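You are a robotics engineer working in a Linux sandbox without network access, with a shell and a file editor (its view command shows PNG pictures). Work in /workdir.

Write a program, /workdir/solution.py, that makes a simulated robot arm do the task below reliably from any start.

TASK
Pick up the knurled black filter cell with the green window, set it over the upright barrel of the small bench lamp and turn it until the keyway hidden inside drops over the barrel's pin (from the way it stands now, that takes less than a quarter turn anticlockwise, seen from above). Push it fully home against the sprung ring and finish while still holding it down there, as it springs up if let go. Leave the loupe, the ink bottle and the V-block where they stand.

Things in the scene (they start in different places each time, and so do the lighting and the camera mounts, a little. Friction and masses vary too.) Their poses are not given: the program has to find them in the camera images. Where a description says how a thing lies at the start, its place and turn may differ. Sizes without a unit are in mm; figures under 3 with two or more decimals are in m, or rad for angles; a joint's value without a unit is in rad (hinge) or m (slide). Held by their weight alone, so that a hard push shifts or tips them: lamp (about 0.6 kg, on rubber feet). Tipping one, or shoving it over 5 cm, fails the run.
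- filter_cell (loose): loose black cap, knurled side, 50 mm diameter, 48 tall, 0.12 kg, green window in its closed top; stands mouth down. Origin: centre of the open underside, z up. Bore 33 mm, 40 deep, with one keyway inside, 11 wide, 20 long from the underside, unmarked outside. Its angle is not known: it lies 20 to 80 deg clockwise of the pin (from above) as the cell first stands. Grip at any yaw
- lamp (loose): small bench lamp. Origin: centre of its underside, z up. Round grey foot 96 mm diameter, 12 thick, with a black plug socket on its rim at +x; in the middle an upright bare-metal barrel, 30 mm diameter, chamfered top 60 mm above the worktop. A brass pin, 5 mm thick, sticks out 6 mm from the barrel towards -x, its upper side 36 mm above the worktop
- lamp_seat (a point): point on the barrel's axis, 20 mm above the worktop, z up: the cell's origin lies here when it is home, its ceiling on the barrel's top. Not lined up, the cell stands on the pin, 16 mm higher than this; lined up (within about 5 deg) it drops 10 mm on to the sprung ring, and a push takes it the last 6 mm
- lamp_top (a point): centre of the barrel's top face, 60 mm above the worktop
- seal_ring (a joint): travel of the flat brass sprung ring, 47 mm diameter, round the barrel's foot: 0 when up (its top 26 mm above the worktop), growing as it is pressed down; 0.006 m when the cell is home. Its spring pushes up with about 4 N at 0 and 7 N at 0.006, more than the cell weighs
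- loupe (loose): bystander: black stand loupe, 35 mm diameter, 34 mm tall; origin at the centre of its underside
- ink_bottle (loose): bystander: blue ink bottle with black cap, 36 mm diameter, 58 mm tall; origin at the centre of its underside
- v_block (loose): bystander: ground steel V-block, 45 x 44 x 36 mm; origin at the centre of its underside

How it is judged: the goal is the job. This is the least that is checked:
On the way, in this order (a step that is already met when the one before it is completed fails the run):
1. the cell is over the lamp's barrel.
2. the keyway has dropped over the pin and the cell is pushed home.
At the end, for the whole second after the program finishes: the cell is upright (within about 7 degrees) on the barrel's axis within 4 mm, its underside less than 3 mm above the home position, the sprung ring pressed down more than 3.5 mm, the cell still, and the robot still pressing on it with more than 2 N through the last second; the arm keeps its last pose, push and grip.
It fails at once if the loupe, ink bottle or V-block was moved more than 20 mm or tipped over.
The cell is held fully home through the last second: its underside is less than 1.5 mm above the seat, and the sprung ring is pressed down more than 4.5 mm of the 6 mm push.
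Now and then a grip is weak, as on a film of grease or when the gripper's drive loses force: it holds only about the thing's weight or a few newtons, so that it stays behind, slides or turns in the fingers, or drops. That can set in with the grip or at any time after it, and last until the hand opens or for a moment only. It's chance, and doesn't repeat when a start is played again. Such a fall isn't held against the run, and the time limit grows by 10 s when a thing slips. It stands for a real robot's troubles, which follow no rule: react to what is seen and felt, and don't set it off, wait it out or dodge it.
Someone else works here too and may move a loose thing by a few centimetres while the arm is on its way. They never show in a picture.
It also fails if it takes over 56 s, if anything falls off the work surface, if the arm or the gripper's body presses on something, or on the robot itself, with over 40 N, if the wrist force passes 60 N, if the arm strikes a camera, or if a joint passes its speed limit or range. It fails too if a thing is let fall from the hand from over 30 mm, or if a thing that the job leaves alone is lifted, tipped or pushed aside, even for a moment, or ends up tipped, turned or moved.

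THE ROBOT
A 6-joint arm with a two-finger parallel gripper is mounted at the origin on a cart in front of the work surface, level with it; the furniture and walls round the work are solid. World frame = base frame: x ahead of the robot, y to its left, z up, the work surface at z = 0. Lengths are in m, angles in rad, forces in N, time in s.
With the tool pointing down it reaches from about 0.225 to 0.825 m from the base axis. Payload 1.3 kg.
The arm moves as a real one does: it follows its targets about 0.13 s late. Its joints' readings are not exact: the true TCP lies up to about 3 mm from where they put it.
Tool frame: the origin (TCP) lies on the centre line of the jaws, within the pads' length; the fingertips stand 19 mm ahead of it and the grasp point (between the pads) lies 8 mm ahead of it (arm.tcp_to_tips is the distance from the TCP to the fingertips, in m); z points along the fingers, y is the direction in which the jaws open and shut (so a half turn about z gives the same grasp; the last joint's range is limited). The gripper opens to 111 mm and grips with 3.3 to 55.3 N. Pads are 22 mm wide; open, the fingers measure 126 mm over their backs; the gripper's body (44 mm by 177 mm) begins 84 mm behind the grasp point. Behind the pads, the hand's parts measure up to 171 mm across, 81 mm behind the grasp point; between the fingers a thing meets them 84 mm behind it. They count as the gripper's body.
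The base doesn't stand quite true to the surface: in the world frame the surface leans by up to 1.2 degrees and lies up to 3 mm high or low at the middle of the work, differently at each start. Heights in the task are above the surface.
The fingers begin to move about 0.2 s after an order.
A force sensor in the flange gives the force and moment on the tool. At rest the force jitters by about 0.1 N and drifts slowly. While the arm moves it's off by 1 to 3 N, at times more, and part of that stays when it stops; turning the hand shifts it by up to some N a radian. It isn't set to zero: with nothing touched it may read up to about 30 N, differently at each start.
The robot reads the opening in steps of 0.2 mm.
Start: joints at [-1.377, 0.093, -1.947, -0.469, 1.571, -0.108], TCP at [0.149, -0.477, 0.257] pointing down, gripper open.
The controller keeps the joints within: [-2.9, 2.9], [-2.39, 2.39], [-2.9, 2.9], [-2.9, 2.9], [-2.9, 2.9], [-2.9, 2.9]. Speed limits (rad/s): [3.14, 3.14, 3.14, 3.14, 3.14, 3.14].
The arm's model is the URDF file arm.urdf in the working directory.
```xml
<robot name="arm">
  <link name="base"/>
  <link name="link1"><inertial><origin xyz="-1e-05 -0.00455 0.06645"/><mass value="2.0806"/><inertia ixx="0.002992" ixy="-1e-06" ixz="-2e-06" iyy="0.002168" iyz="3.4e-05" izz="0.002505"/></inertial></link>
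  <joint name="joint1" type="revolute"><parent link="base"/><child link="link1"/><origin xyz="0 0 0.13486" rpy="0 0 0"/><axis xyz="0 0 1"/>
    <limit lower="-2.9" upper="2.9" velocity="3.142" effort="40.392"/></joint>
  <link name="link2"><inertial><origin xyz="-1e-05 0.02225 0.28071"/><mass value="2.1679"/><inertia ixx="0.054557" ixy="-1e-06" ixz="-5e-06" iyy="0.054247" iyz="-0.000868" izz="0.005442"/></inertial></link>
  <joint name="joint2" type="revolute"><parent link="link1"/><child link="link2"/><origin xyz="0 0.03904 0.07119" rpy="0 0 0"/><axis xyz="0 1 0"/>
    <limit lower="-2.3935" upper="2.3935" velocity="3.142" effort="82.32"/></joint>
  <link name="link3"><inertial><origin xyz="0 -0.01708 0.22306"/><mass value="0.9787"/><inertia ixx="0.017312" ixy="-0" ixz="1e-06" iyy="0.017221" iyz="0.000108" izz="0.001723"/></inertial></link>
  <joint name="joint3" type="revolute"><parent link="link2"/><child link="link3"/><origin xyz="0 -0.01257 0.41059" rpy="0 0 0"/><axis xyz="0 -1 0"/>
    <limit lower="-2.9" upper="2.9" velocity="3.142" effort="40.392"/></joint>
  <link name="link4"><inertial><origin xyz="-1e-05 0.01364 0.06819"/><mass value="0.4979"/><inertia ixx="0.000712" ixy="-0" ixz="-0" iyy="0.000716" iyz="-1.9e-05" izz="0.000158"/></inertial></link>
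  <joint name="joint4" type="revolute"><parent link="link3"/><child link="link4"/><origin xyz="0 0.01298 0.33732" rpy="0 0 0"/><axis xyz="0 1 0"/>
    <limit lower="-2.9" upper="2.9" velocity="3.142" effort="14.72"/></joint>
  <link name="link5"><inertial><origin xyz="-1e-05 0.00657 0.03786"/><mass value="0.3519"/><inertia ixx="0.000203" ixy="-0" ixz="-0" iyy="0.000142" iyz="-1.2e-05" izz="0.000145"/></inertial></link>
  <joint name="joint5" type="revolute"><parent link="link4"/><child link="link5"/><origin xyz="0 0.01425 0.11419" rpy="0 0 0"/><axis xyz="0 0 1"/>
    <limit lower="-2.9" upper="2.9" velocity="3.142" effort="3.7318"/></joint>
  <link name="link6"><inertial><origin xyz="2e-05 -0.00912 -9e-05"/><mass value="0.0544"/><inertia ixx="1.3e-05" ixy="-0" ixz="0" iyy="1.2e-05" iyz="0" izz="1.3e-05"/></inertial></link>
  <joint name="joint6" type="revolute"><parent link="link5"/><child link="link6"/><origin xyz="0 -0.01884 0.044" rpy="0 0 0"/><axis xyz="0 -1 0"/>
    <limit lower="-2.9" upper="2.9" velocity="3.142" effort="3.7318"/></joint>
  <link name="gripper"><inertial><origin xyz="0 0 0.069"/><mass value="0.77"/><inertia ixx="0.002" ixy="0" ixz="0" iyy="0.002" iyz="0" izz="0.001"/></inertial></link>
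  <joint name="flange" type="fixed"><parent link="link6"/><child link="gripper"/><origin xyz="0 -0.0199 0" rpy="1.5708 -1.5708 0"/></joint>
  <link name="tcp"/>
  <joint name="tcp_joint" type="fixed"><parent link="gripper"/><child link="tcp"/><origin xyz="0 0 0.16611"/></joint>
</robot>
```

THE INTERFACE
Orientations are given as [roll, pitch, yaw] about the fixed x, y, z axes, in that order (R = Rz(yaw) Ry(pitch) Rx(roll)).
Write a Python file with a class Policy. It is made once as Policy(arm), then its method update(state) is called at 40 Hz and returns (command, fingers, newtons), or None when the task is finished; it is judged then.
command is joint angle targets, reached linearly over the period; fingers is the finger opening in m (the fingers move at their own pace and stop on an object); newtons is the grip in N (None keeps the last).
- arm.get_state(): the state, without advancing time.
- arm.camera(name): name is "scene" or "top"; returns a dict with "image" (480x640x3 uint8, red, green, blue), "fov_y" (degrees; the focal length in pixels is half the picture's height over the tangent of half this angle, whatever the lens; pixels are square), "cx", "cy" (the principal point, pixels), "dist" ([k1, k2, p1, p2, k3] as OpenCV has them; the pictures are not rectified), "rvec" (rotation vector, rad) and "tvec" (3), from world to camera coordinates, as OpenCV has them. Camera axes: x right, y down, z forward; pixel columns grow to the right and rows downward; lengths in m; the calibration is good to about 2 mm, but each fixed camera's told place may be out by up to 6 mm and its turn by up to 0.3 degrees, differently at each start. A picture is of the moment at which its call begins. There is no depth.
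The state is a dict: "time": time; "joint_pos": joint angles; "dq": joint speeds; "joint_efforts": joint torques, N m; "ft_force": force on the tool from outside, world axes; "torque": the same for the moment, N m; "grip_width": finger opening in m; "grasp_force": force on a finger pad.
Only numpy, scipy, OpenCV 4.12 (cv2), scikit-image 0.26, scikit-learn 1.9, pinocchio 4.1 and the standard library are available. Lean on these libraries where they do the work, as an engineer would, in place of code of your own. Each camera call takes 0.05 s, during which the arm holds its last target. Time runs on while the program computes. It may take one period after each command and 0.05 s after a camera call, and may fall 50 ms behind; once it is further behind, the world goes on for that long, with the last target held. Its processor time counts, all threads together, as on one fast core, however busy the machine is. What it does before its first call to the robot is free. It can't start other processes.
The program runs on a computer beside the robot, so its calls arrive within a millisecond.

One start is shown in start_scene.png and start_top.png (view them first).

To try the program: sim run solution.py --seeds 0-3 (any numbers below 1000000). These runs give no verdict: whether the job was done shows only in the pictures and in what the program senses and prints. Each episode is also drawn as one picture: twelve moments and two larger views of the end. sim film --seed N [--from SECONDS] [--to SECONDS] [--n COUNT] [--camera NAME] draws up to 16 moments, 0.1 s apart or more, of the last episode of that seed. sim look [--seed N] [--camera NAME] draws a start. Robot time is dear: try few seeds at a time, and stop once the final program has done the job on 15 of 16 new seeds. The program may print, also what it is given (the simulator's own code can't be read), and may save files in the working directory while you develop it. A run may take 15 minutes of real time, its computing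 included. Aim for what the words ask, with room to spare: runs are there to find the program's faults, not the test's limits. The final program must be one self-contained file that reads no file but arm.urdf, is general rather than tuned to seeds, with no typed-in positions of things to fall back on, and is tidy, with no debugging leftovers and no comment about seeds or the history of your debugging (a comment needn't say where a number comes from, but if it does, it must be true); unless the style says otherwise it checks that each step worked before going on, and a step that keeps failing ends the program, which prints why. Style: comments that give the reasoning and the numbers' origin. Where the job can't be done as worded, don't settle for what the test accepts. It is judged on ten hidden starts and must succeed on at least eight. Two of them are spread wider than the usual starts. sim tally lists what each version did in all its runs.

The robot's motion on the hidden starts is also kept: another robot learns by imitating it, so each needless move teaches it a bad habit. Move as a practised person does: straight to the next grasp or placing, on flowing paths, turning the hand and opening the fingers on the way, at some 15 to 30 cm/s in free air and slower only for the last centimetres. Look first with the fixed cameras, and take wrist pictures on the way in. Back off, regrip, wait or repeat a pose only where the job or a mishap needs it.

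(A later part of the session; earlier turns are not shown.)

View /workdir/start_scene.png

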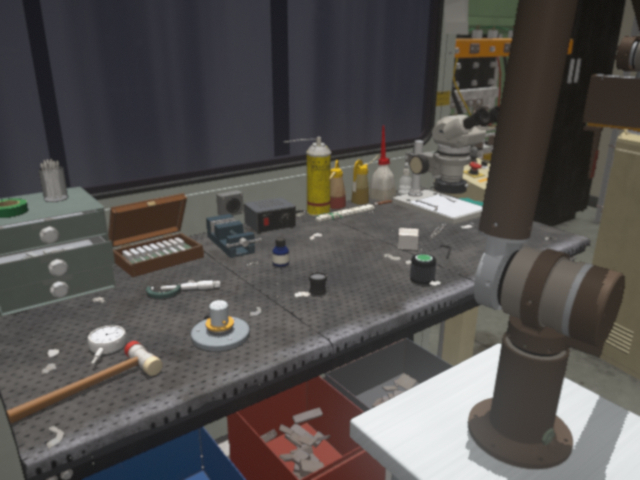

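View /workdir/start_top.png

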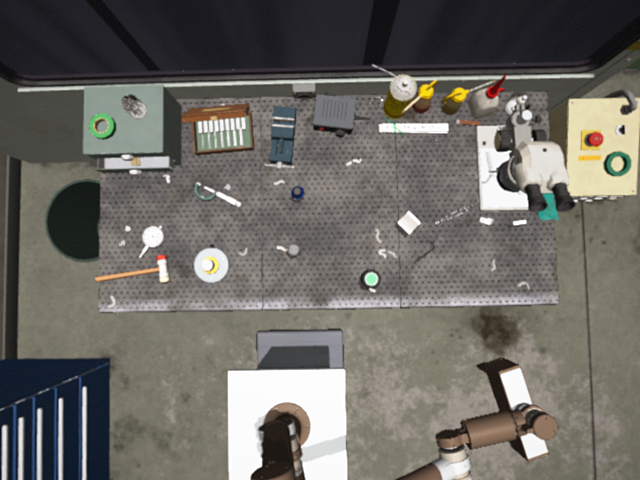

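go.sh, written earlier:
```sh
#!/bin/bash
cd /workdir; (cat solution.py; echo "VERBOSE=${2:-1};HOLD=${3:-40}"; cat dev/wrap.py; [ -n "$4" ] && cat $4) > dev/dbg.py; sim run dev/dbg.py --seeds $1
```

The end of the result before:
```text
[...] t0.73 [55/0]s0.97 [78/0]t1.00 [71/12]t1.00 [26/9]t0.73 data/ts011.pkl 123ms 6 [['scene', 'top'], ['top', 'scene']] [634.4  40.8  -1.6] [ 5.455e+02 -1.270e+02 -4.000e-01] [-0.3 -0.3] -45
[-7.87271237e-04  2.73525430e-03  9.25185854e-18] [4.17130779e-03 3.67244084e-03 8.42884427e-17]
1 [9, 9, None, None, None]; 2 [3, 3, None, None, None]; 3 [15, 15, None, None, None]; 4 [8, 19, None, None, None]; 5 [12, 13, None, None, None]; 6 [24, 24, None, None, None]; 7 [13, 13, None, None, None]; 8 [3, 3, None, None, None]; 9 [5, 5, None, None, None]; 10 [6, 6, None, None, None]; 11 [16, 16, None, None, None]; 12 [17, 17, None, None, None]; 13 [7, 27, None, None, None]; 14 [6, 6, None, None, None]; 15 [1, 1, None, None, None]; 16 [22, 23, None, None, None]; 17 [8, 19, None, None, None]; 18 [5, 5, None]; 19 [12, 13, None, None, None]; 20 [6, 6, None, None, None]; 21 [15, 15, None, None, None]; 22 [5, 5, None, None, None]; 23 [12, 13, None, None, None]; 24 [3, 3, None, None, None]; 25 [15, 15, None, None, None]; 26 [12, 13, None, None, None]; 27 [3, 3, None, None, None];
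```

```bash
cd /workdir; for s in 105 137 139 132 106 123; do dev/go.sh $s 0 4 | grep -v -E "drawn|1 run"; done; python3 dev/scan.py 27; python3 dev/p2.py 29
```

View /workdir/pics/p.png

```text
seed 105: ran (12.57 s)
  peaks (forces smoothed over 0.04 s; joint_speed as a share of its limit): {'wrist_N': 16.14, 'joint_speed': 0.27}; upsets: ['filter_cell was moved 29 mm at 1.5 s']
  printed:
    The cell is home and is held down with 16 N.
    1.88 track cell scene True [22.8 18.1 -0.2] MOVED
    11.15 END h 0.6
    log 28
seed 137: ran (12.02 s)
  peaks (forces smoothed over 0.04 s; joint_speed as a share of its limit): {'wrist_N': 14.98, 'joint_speed': 0.24}; upsets: ['filter_cell was moved 26 mm at 0.8 s']
  printed:
    The cell is home and is held down with 16 N.
    0.82 track cell top True [24.4 -7.   0.2] MOVED
    10.60 END h 1.0
    log 29
seed 139: ran (12.55 s)
  peaks (forces smoothed over 0.04 s; joint_speed as a share of its limit): {'wrist_N': 15.18, 'joint_speed': 0.23}
  printed:
    The cell is home and is held down with 16 N.
    11.12 END h 1.4
    log 30
seed 132: ran (13.82 s)
  peaks (forces smoothed over 0.04 s; joint_speed as a share of its limit): {'wrist_N': 15.26, 'joint_speed': 0.45}
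  printed:
    The cell is home and is held down with 16 N.
    12.40 END h 0.9
    log 31
seed 106: ran (14.25 s)
  peaks (forces smoothed over 0.04 s; joint_speed as a share of its limit): {'wrist_N': 15.71, 'joint_speed': 0.39}
  printed:
    The cell is home and is held down with 15 N.
    12.82 END h -0.0
    log 32
seed 123: ran (12.72 s)
  peaks (forces smoothed over 0.04 s; joint_speed as a share of its limit): {'wrist_N': 15.01, 'joint_speed': 0.28}; upsets: ['filter_cell was moved 18 mm at 2.0 s']
  printed:
    The cell is home and is held down with 16 N.
    2.17 track cell top True [15.8 -7.4  0. ] MOVED
    11.30 END h 0.5
    log 33
logs/r028.pkl  [49.0]
logs/r029.pkl  [49.0]
logs/r030.pkl  [49.0]
logs/r031.pkl  [49.0]
logs/r032.pkl  [49.0]
logs/r033.pkl  [49.0]
```

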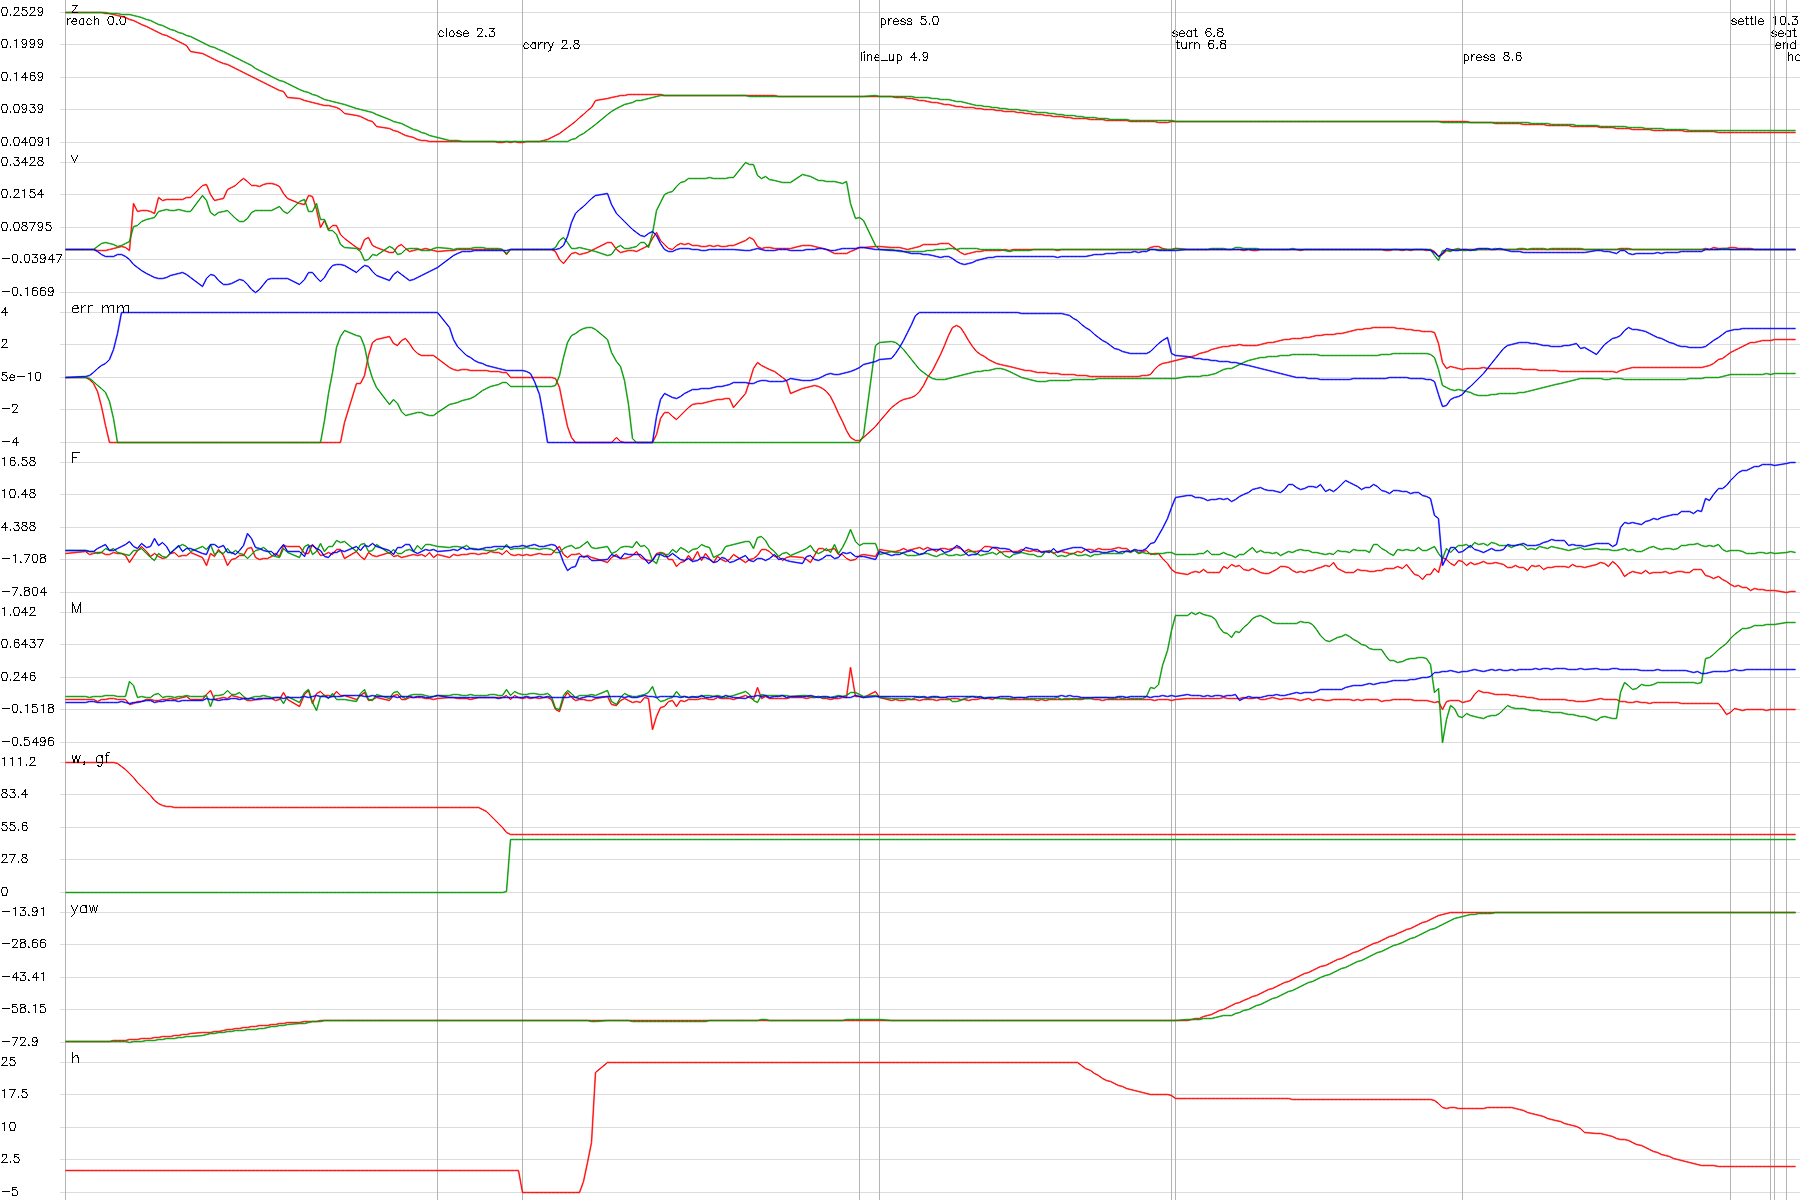

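```bash
cd /workdir; PYTHONPATH=dev python3 - <<'E'
from ed import *
between("    ground = above.points(np.ones","    def within",'''    ground = BENCH[:2] - BENCH_HALF + GRID * np.moveaxis(np.indices(above.grey.shape), 0, 2)

''')
between("    dark = ring_mean(low.grey, 0.024","    light =",'''    around = np.minimum(ring_mean(low.grey, 0.024, 0.036), np.median(low.grey))
    dark = around - ring_mean(low.grey.clip(0, np.median(low.grey)), 0, 0.012)
''')
rep("# The hand is about 10 N/mm stiff (measured).","# The hand is up to 10 N/mm stiff (measured).")
rep("""# Grip. With the TCP 9 mm under the cell's top the pads lie just above its centre of
# mass, so it hangs straight, and the tips clear the lamp's foot by 8 mm.""","""# Grip. With the TCP 9 mm under the window the grasp point lies above the cell's middle,
# so it hangs straight, and the tips clear the lamp's foot by 9 mm.""")
rep("GRIP_FORCE = 45.0\n","GRIP_FORCE = 45.0      # firm, as the pin bears on one side of the cell and would tilt it\n")
rep('''TOUCH_FORCE = 6.0
TURN_FORCE = 6.5
HOME_FORCE = 12.0
HOLD_FORCE = 16.0
''','''TOUCH_FORCE = 6.0      # twice that error
TURN_FORCE = 6.5       # keeps the cell on the pin in spite of it
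HOME_FORCE = 12.0      # more than ring and error together
HOLD_FORCE = 16.0      # over twice what the ring takes, so that the cell stays home
''')
rep("TURN_RATE = np.radians(32)\n","TURN_RATE = np.radians(32)     # slow enough to stop within the keyway's 10 degrees of play\n")
rep("# Sizes measured in the pictures.","# Sizes estimated from the pictures.")
rep('''    def tick(self):
''','''    def tick(self):
        """Let one period pass, minding that the cell is still between the fingers."""
''')
rep('''    def place(self, name, height=0.0):
''','''    def place(self, name, height=0.0):
        """The best estimate of the point `height` above a thing's origin."""
''')
rep('''    def first_look(self):
''','''    def first_look(self):
        """Find everything before the arm gets in the way."""
''')
rep('''    def close(self):
        """Close on the cell; tells whether it is gripped. A feeble grip is taken again."""''','''    def close(self):
        """Close on the cell; tells whether it is gripped. A feeble grip is taken again.

        If it stays feeble the job goes on, and any slip is dealt with where it shows.
        """''')
rep('''        for _ in range(3):
            self.fingers, start, widths''','''        for retries in (2, 1, 0):
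            self.fingers, start, widths''')
rep('''> 0.7 * GRIP_FORCE:''','''> 0.7 * GRIP_FORCE or not retries:''')
save()
E
python3 dev/t3.py >/dev/null; python3 -m pyflakes solution.py 2>/dev/null; sed -n 1,75p solution.py; sim run solution.py --seeds 2000-2007
```

View /workdir/pics/z.png

```text
"""Fit the filter cell on the lamp's barrel, find the keyway and hold the cell home.

The bore clears the barrel by 1.5 mm, while the cameras' told poses are out by up to
a centimetre at the bench. So every sighting (cell, lamp, the hand's own back, the cell
in the hand) goes into one Kalman filter that also estimates the errors of the cameras,
the joints and the bench. The rest is done by feel, and the cell's height on the lamp
says which step has been reached: on the barrel's top, on the pin, or home.

Units are m, rad, N and s. A pose is (x, y, z, yaw) of the TCP, pointing down.
"""
from collections import deque

import cv2
import numpy as np
import pinocchio as pin
from scipy.linalg import block_diag, null_space
from scipy.ndimage import gaussian_filter1d

cv2.setNumThreads(1)  # all threads' processor time counts, so more would gain nothing

PERIOD = 0.025
LAG = 0.13
UP = np.array([0.0, 0.0, 1.0])

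# Sizes from the task.
CELL_R = 0.025
FOOT_R, FOOT_H = 0.048, 0.012
SEAT_H = 0.020
ON_BARREL, ON_PIN, ON_RING = 0.040, 0.016, 0.006  # the cell's mouth above the seat
BYSTANDER_R, BYSTANDER_H = 0.018, 0.034           # loupe; the ink bottle is as wide
PAD_HALF, FINGER_THICK = 0.011, 0.008

# Sizes estimated from the pictures.
GREEN_R, RIM_R = 0.014, 0.018                     # the window and its bright rim
WINDOW_H = 0.049                                  # the window's seeming height on the cell
RING_H = 0.021                                    # that of the ring's brass, seen from the side
BACK_H, BACK_HALF = 0.163, (0.0215, 0.0843)        # the hand's white back, above the TCP

# The part of the bench that is searched: its centre and half its size.
BENCH, BENCH_HALF = np.array([0.52, 0.0, 0.0]), (0.24, 0.44)
GRID = 0.004                                      # a plan's pixel, about 1.5 of the top camera's

# Grip. With the TCP 9 mm under the window the grasp point lies above the cell's middle,
# so it hangs straight, and the tips clear the lamp's foot by 9 mm.
GRIP_DEPTH = 0.009
OPEN = 0.072           # 11 mm to spare on each side, yet slim enough to pass a neighbour
WIDE = 0.078           # clears a cell that leans on the pin, its top some 7 mm off the axis
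GRIP_FORCE = 45.0      # firm, as the pin bears on one side of the cell and would tilt it
HOVER = 0.060          # above the grip: the tips then pass 20 mm over the tallest thing
CARRY = 0.057          # mouth above the seat: 17 mm over the barrel, 19 over the bottle

# Feel. While the arm moves the force is off by up to 3 N, and the ring takes 7 N.
TOUCH_FORCE = 6.0      # twice that error
TURN_FORCE = 6.5       # keeps the cell on the pin in spite of it
HOME_FORCE = 12.0      # more than ring and error together
HOLD_FORCE = 16.0      # over twice what the ring takes, so that the cell stays home
# The hand is up to 10 N/mm stiff (measured). With the arm's lag, a loop gain of 4/s
# is well damped, which makes 0.4 mm/s per N.
GIVE = 0.0004
OVERTRAVEL = 0.005     # twice the height's worst error seen: further down, the cell is slipping
LEVER = 0.20           # force sensor to the cell's bore
TURN_RATE = np.radians(32)     # slow enough to stop within the keyway's 10 degrees of play
TURN_STROKE = np.radians(110)  # 80 degrees at most, unless the cell turned as it was gripped


class Failure(Exception):
    """A step keeps failing, so the program ends."""


class Dropped(Exception):
    """The cell has left the fingers."""


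def turned(yaw):
    return pin.rpy.rpyToMatrix(0.0, 0.0, yaw)
seed 2000: ran (13.22 s)
  peaks (forces smoothed over 0.04 s; joint_speed as a share of its limit): {'wrist_N': 16.81, 'joint_speed': 0.38}; upsets: ['filter_cell was moved 18 mm at 2.1 s']
  printed:
    The cell is home and is held down with 16 N.
seed 2001: ran (13.2 s)
  peaks (forces smoothed over 0.04 s; joint_speed as a share of its limit): {'wrist_N': 15.32, 'joint_speed': 0.39}
  printed:
    The cell is home and is held down with 17 N.
seed 2002: ran (14.12 s)
  peaks (forces smoothed over 0.04 s; joint_speed as a share of its limit): {'wrist_N': 13.65, 'joint_speed': 0.31}
  printed:
    The cell is home and is held down with 15 N.
seed 2003: ran (14.62 s)
  peaks (forces smoothed over 0.04 s; joint_speed as a share of its limit): {'wrist_N': 16.96, 'joint_speed': 0.39}
  printed:
    The cell is home and is held down with 17 N.
seed 2004: ran (13.55 s)
  peaks (forces smoothed over 0.04 s; joint_speed as a share of its limit): {'wrist_N': 17.95, 'joint_speed': 0.39}; upsets: ['filter_cell was moved 35 mm at 2.4 s']
  printed:
    The cell is home and is held down with 17 N.
seed 2005: ran (11.6 s)
  peaks (forces smoothed over 0.04 s; joint_speed as a share of its limit): {'wrist_N': 15.28, 'joint_speed': 0.28}; upsets: ['filter_cell was moved 27 mm at 1.5 s']
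  printed:
    The cell is home and is held down with 16 N.
seed 2006: ran (16.25 s)
  peaks (forces smoothed over 0.04 s; joint_speed as a share of its limit): {'wrist_N': 14.77, 'joint_speed': 0.22}; upsets: ['filter_cell was moved 24 mm at 1.6 s']
  printed:
    The cell has slipped from the fingers; fetching it again.
    The cell is home and is held down with 15 N.
seed 2007: ran (13.67 s)
  peaks (forces smoothed over 0.04 s; joint_speed as a share of its limit): {'wrist_N': 14.38, 'joint_speed': 0.27}; upsets: ['filter_cell was moved 34 mm at 2.0 s']
  printed:
    The cell is home and is held down with 15 N.
seed 2000 drawn, picture: /workdir/pics/film_66_2000.png
seed 2001 drawn, picture: /workdir/pics/film_66_2001.png
seed 2002 drawn, picture: /workdir/pics/film_66_2002.png
seed 2003 drawn, picture: /workdir/pics/film_66_2003.png
seed 2004 drawn, picture: /workdir/pics/film_66_2004.png
seed 2005 drawn, picture: /workdir/pics/film_66_2005.png
seed 2006 drawn, picture: /workdir/pics/film_66_2006.png
seed 2007 drawn, picture: /workdir/pics/film_66_2007.png
8 run
```

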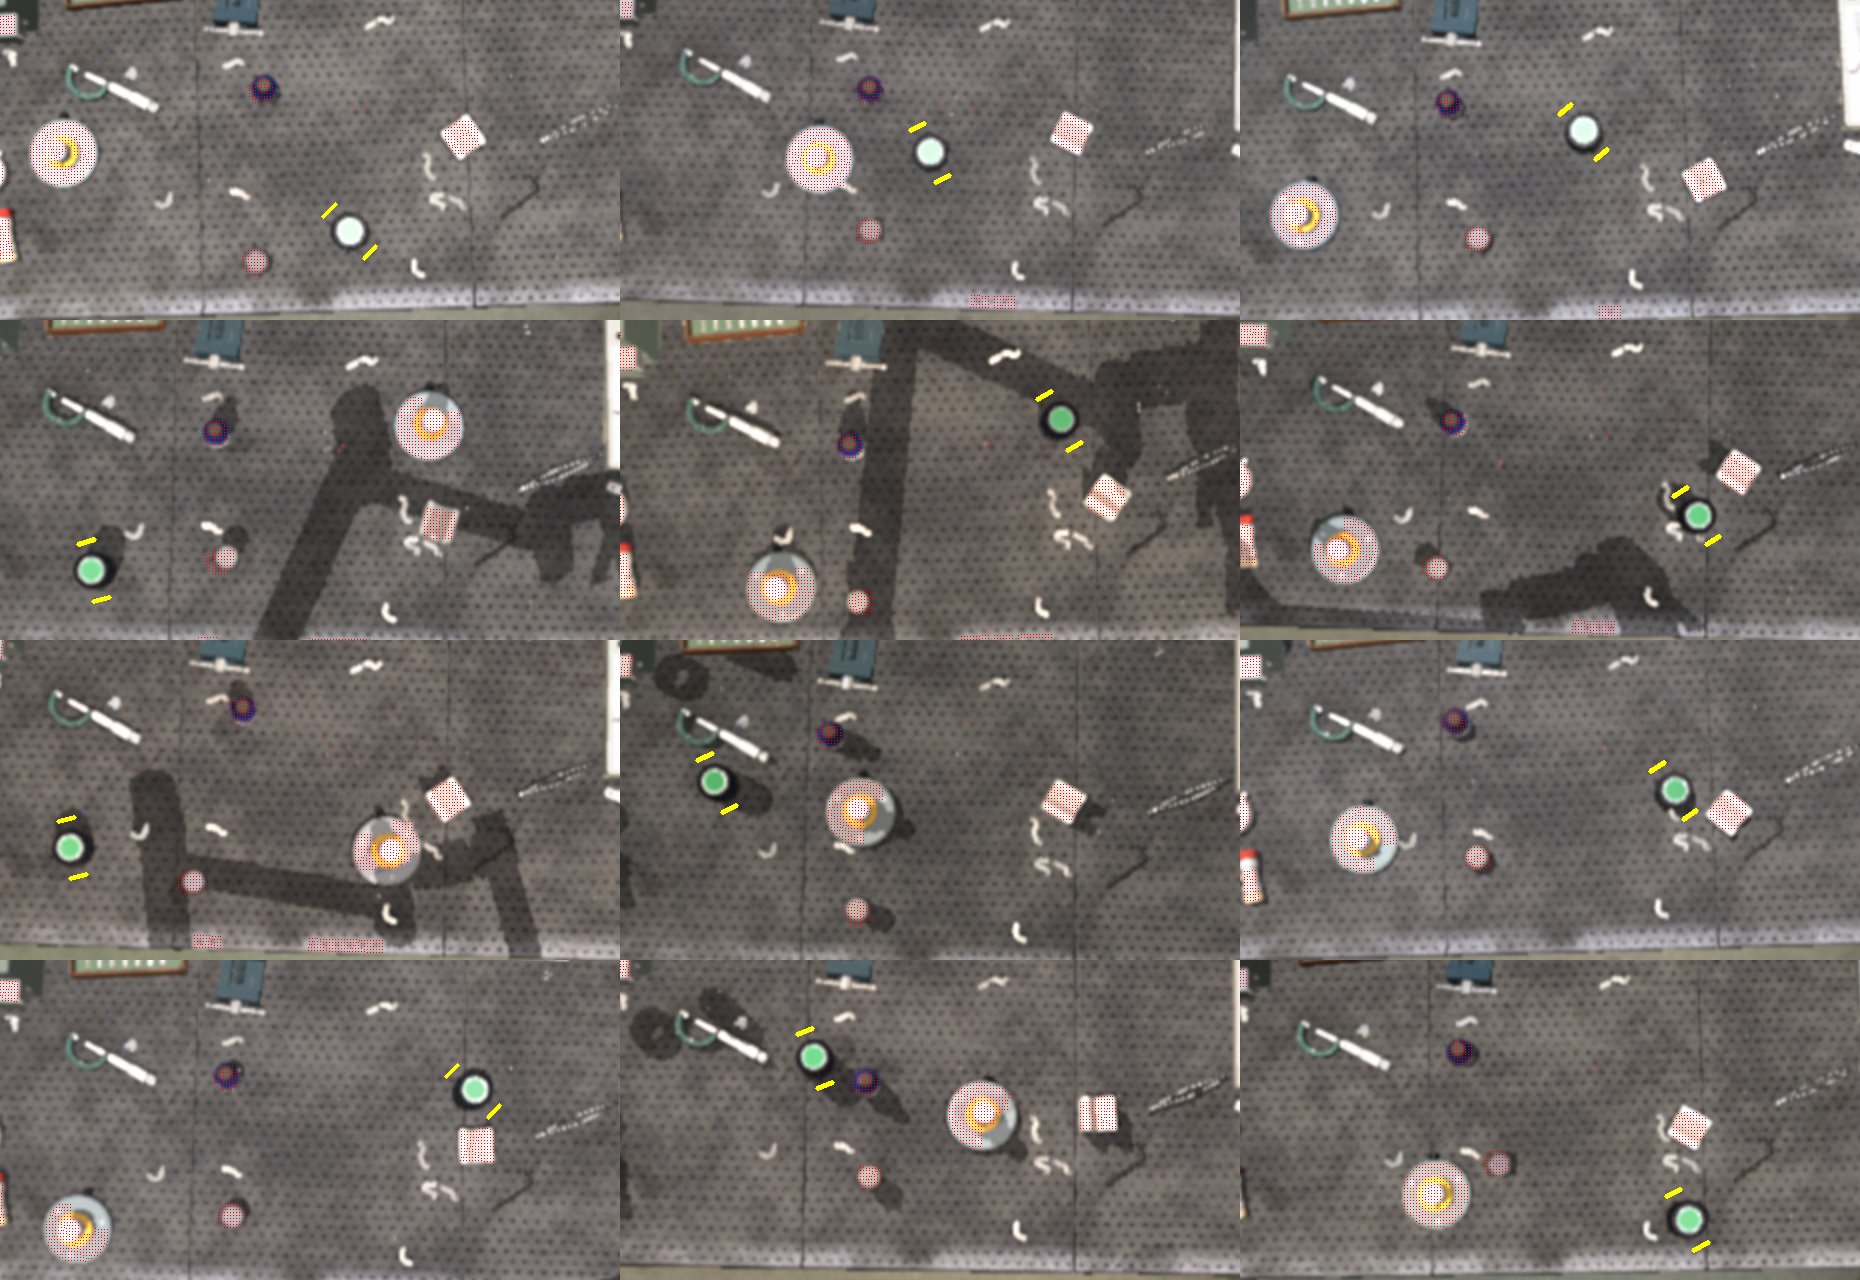

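```bash
cd /workdir; sim film --seed 2006 --from 2.6 --to 7.5 --n 16 --camera scene; sim run solution.py --seeds 2008-2015 | grep -v drawn; sim tally | tail -4; ls -t pics | head -12
```

```text
picture: /workdir/pics/part_0_2006.png
seed 2008: ran (12.12 s)
  peaks (forces smoothed over 0.04 s; joint_speed as a share of its limit): {'wrist_N': 15.12, 'joint_speed': 0.32}
  printed:
    The cell is home and is held down with 16 N.
seed 2009: ran (12.2 s)
  peaks (forces smoothed over 0.04 s; joint_speed as a share of its limit): {'wrist_N': 16.46, 'joint_speed': 0.27}; upsets: ['filter_cell was moved 31 mm at 1.5 s']
  printed:
    The cell is home and is held down with 16 N.
seed 2010: ran (11.05 s)
  peaks (forces smoothed over 0.04 s; joint_speed as a share of its limit): {'wrist_N': 16.95, 'joint_speed': 0.21}
  printed:
    The cell is home and is held down with 18 N.
seed 2011: ran (12.45 s)
  peaks (forces smoothed over 0.04 s; joint_speed as a share of its limit): {'wrist_N': 16.07, 'joint_speed': 0.42}; upsets: ['filter_cell was moved 30 mm at 2.2 s']
  printed:
    The cell is home and is held down with 16 N.
seed 2012: ran (12.37 s)
  peaks (forces smoothed over 0.04 s; joint_speed as a share of its limit): {'wrist_N': 14.46, 'joint_speed': 0.36}
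  printed:
    The cell is home and is held down with 15 N.
seed 2013: ran (12.95 s)
  peaks (forces smoothed over 0.04 s; joint_speed as a share of its limit): {'wrist_N': 16.08, 'joint_speed': 0.29}; upsets: ['filter_cell was moved 24 mm at 2.3 s']
  printed:
    The cell is home and is held down with 16 N.
seed 2014: ran (18.85 s)
  peaks (forces smoothed over 0.04 s; joint_speed as a share of its limit): {'wrist_N': 18.6, 'joint_speed': 0.62}; upsets: ['filter_cell was moved 28 mm at 1.6 s']
  printed:
    The cell slides in the fingers or sticks; taking a fresh grip.
    The cell is home and is held down with 18 N.
seed 2015: ran (13.52 s)
  peaks (forces smoothed over 0.04 s; joint_speed as a share of its limit): {'wrist_N': 15.54, 'joint_speed': 0.43}; upsets: ['filter_cell was moved 31 mm at 2.4 s']
  printed:
    The cell is home and is held down with 16 N.
8 run
version 15, dev/dbg.py: 1 runs, on seeds 5; peak wrist force 16 N, highest fall 0 mm, largest shift of a thing to be left alone 0 mm
version 16, dev/dbg.py: 1 runs, on seeds 7; peak wrist force 18 N, highest fall 11 mm, largest shift of a thing to be left alone 0 mm
version 17, dev/dbg.py: 6 runs, on seeds 105-106,123,132,137,139; peak wrist force 16 N, highest fall 0 mm, largest shift of a thing to be left alone 0 mm
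version 18, solution.py as it stands: 16 runs, on seeds 2000-2015; peak wrist force 19 N, highest fall 4 mm, largest shift of a thing to be left alone 0 mm
film_74_2015.png
film_74_2014.png
film_74_2013.png
film_74_2012.png
film_74_2011.png
film_74_2010.png
film_74_2009.png
film_74_2008.png
part_0_2006.png
film_66_2007.png
film_66_2006.png
film_66_2005.png
```

```bash
cd /workdir; sim film --seed 2014 --from 6.5 --to 18.8 --n 16 --camera scene; sim tally | cut -c1-200 | head -15; python3 - <<'E'
import cv2,glob,numpy as np
ims=[]
for s in range(2000,2016):
    im=cv2.imread(glob.glob('pics/film_*_%d.png'%s)[0])[675+170:675+350,600+130:600+430]
    im=cv2.resize(im,None,fx=1.6,fy=1.6,interpolation=cv2.INTER_CUBIC);cv2.putText(im,str(s),(2,16),0,.6,(0,255,255),2);ims.append(im)
cv2.imwrite('pics/z.png',np.vstack([np.hstack(ims[k:k+4]) for k in range(0,16,4)]))
E
cp $(ls -t pics/part_*2014.png|head -1) pics/a.png
```

View /workdir/pics/z.png

View /workdir/pics/part_0_2006.png

View /workdir/pics/a.png

```text
picture: /workdir/pics/part_1_2014.png
versions 1-6: 42 runs
version 7, dev/dbg.py: 1 runs, on seeds 10; peak wrist force 4 N, highest fall 0 mm, largest shift of a thing to be left alone 0 mm
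version 8, dev/dbg.py: 1 runs, on seeds 5; peak wrist force 18 N, highest fall 5 mm, largest shift of a thing to be left alone 0 mm
version 9, dev/dbg.py: 1 runs, on seeds 11; peak wrist force 15 N, highest fall 0 mm, largest shift of a thing to be left alone 0 mm
version 10, dev/dbg.py: 1 runs, on seeds 4; peak wrist force 14 N, highest fall 1 mm, largest shift of a thing to be left alone 0 mm
version 11, dev/dbg.py: 1 runs, on seeds 10; peak wrist force 16 N, highest fall 0 mm, largest shift of a thing to be left alone 0 mm
version 12, dev/dbg.py: 1 runs, on seeds 5; peak wrist force 18 N, highest fall 0 mm, largest shift of a thing to be left alone 0 mm
version 13, dev/dbg.py: 1 runs, on seeds 7; peak wrist force 19 N, highest fall 4 mm, largest shift of a thing to be left alone 0 mm
version 14, dev/dbg.py: 1 runs, on seeds 4; peak wrist force 18 N, highest fall 0 mm, largest shift of a thing to be left alone 0 mm
version 15, dev/dbg.py: 1 runs, on seeds 5; peak wrist force 16 N, highest fall 0 mm, largest shift of a thing to be left alone 0 mm
version 16, dev/dbg.py: 1 runs, on seeds 7; peak wrist force 18 N, highest fall 11 mm, largest shift of a thing to be left alone 0 mm
version 17, dev/dbg.py: 6 runs, on seeds 105-106,123,132,137,139; peak wrist force 16 N, highest fall 0 mm, largest shift of a thing to be left alone 0 mm
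version 18, solution.py as it stands: 16 runs, on seeds 2000-2015; peak wrist force 19 N, highest fall 4 mm, largest shift of a thing to be left alone 0 mm
```

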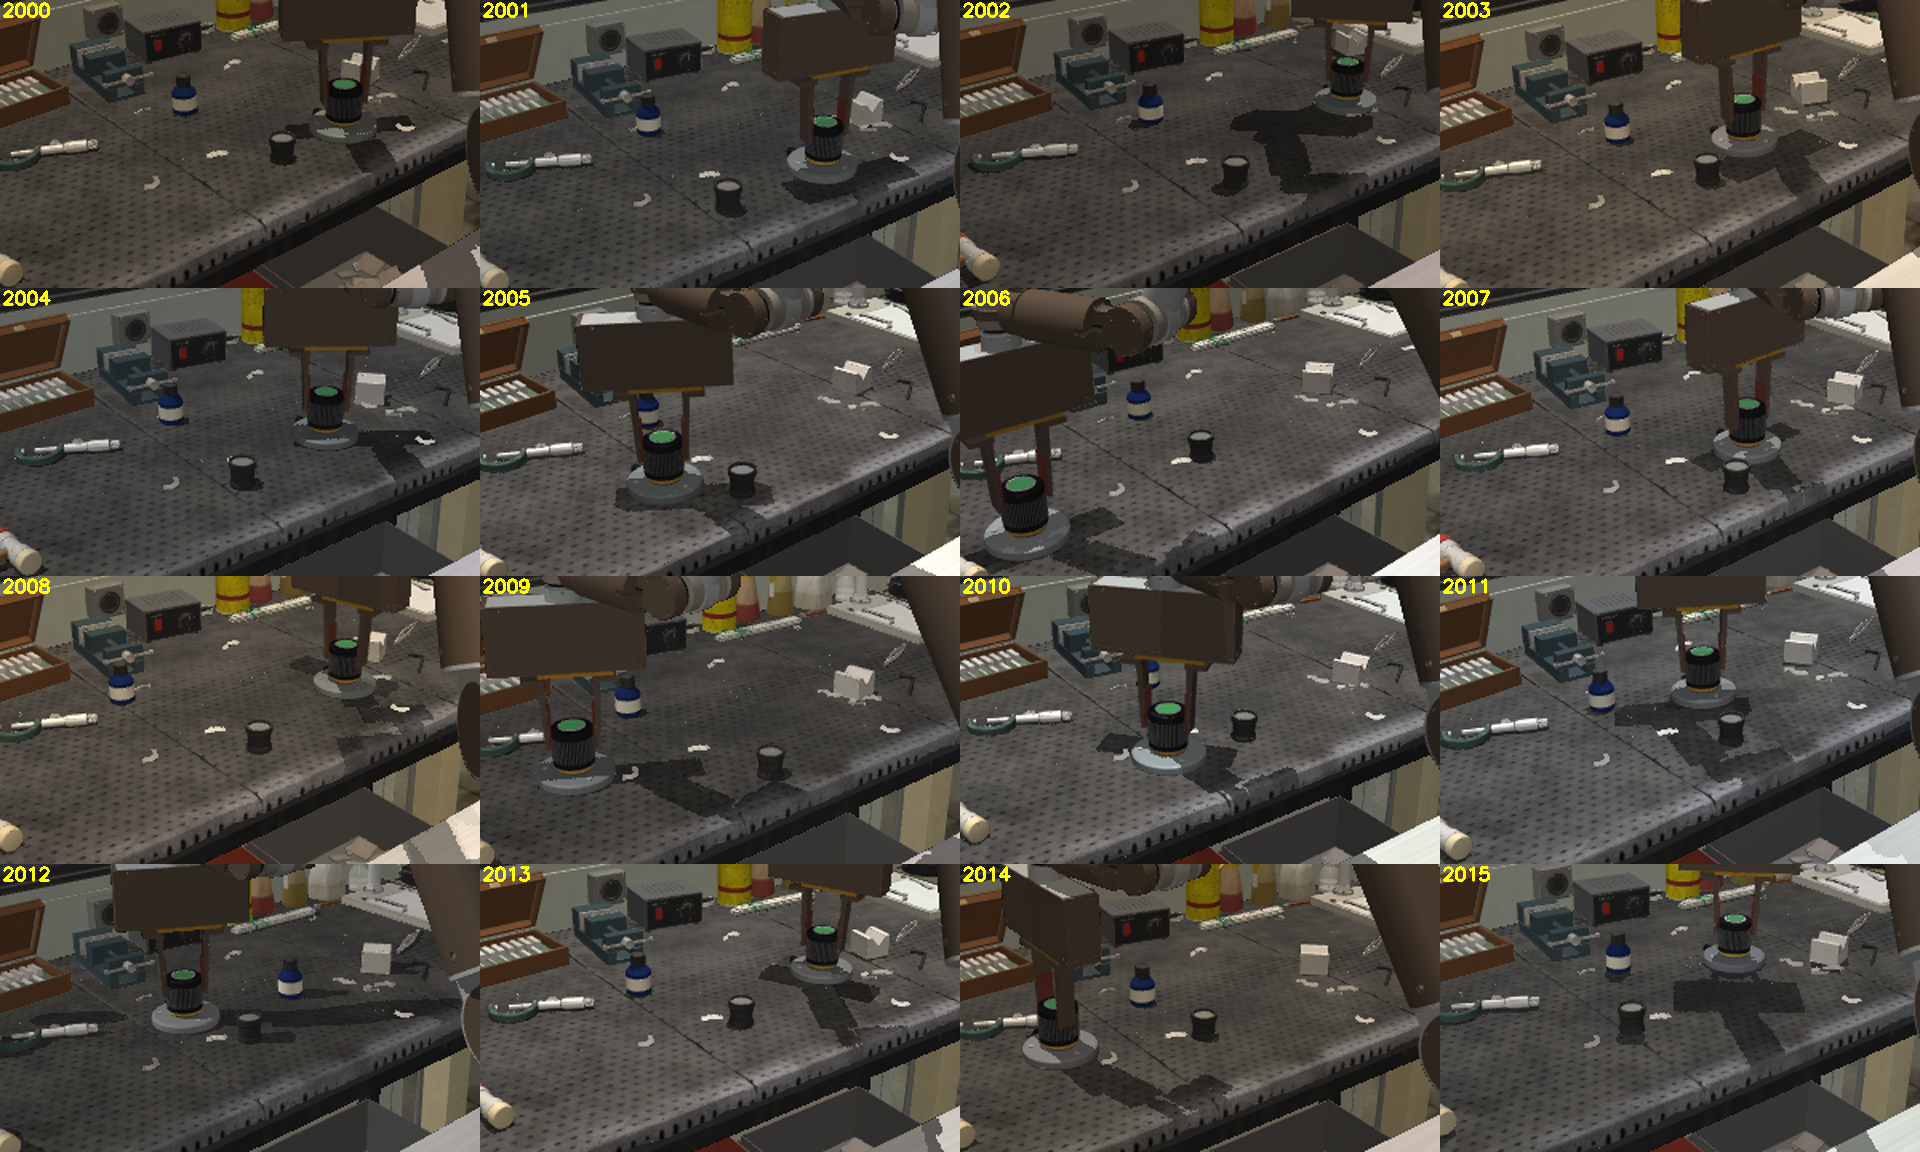

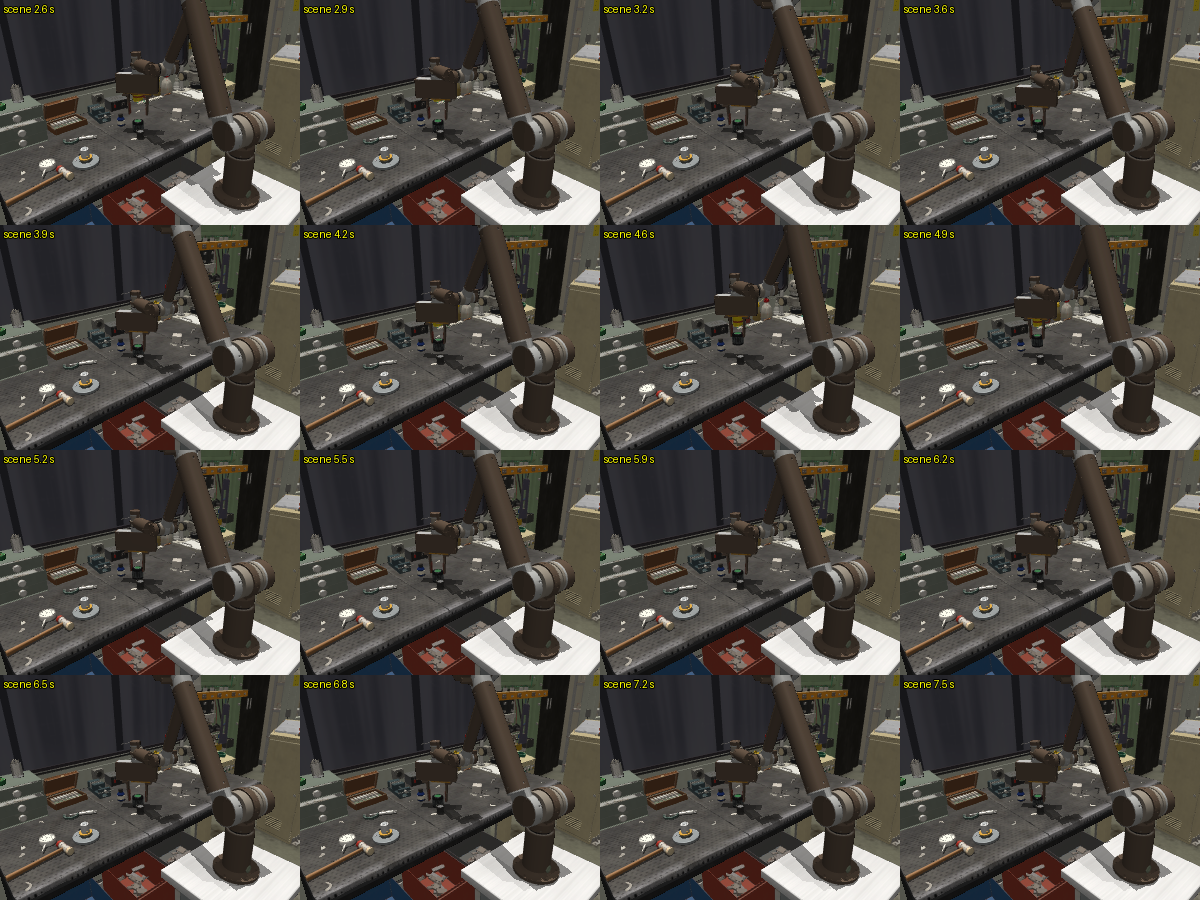

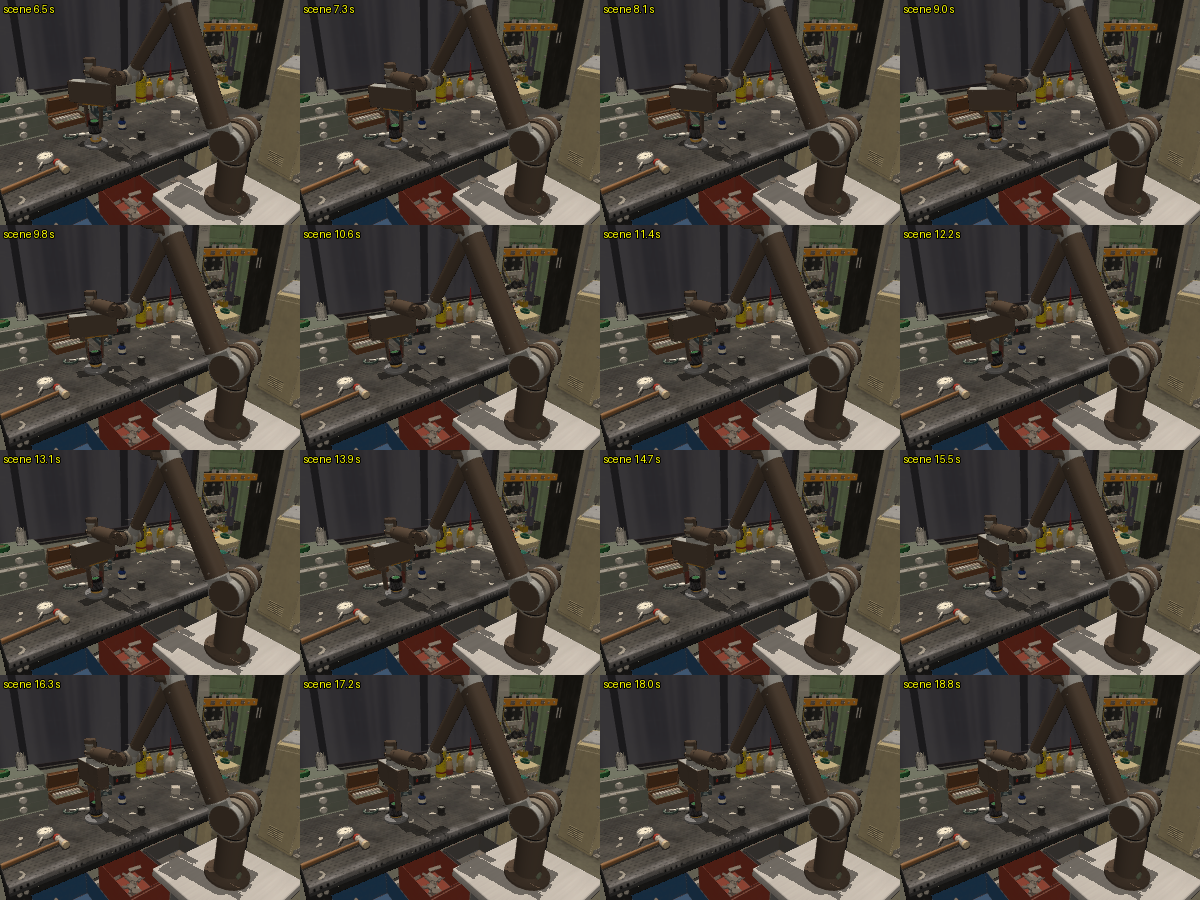

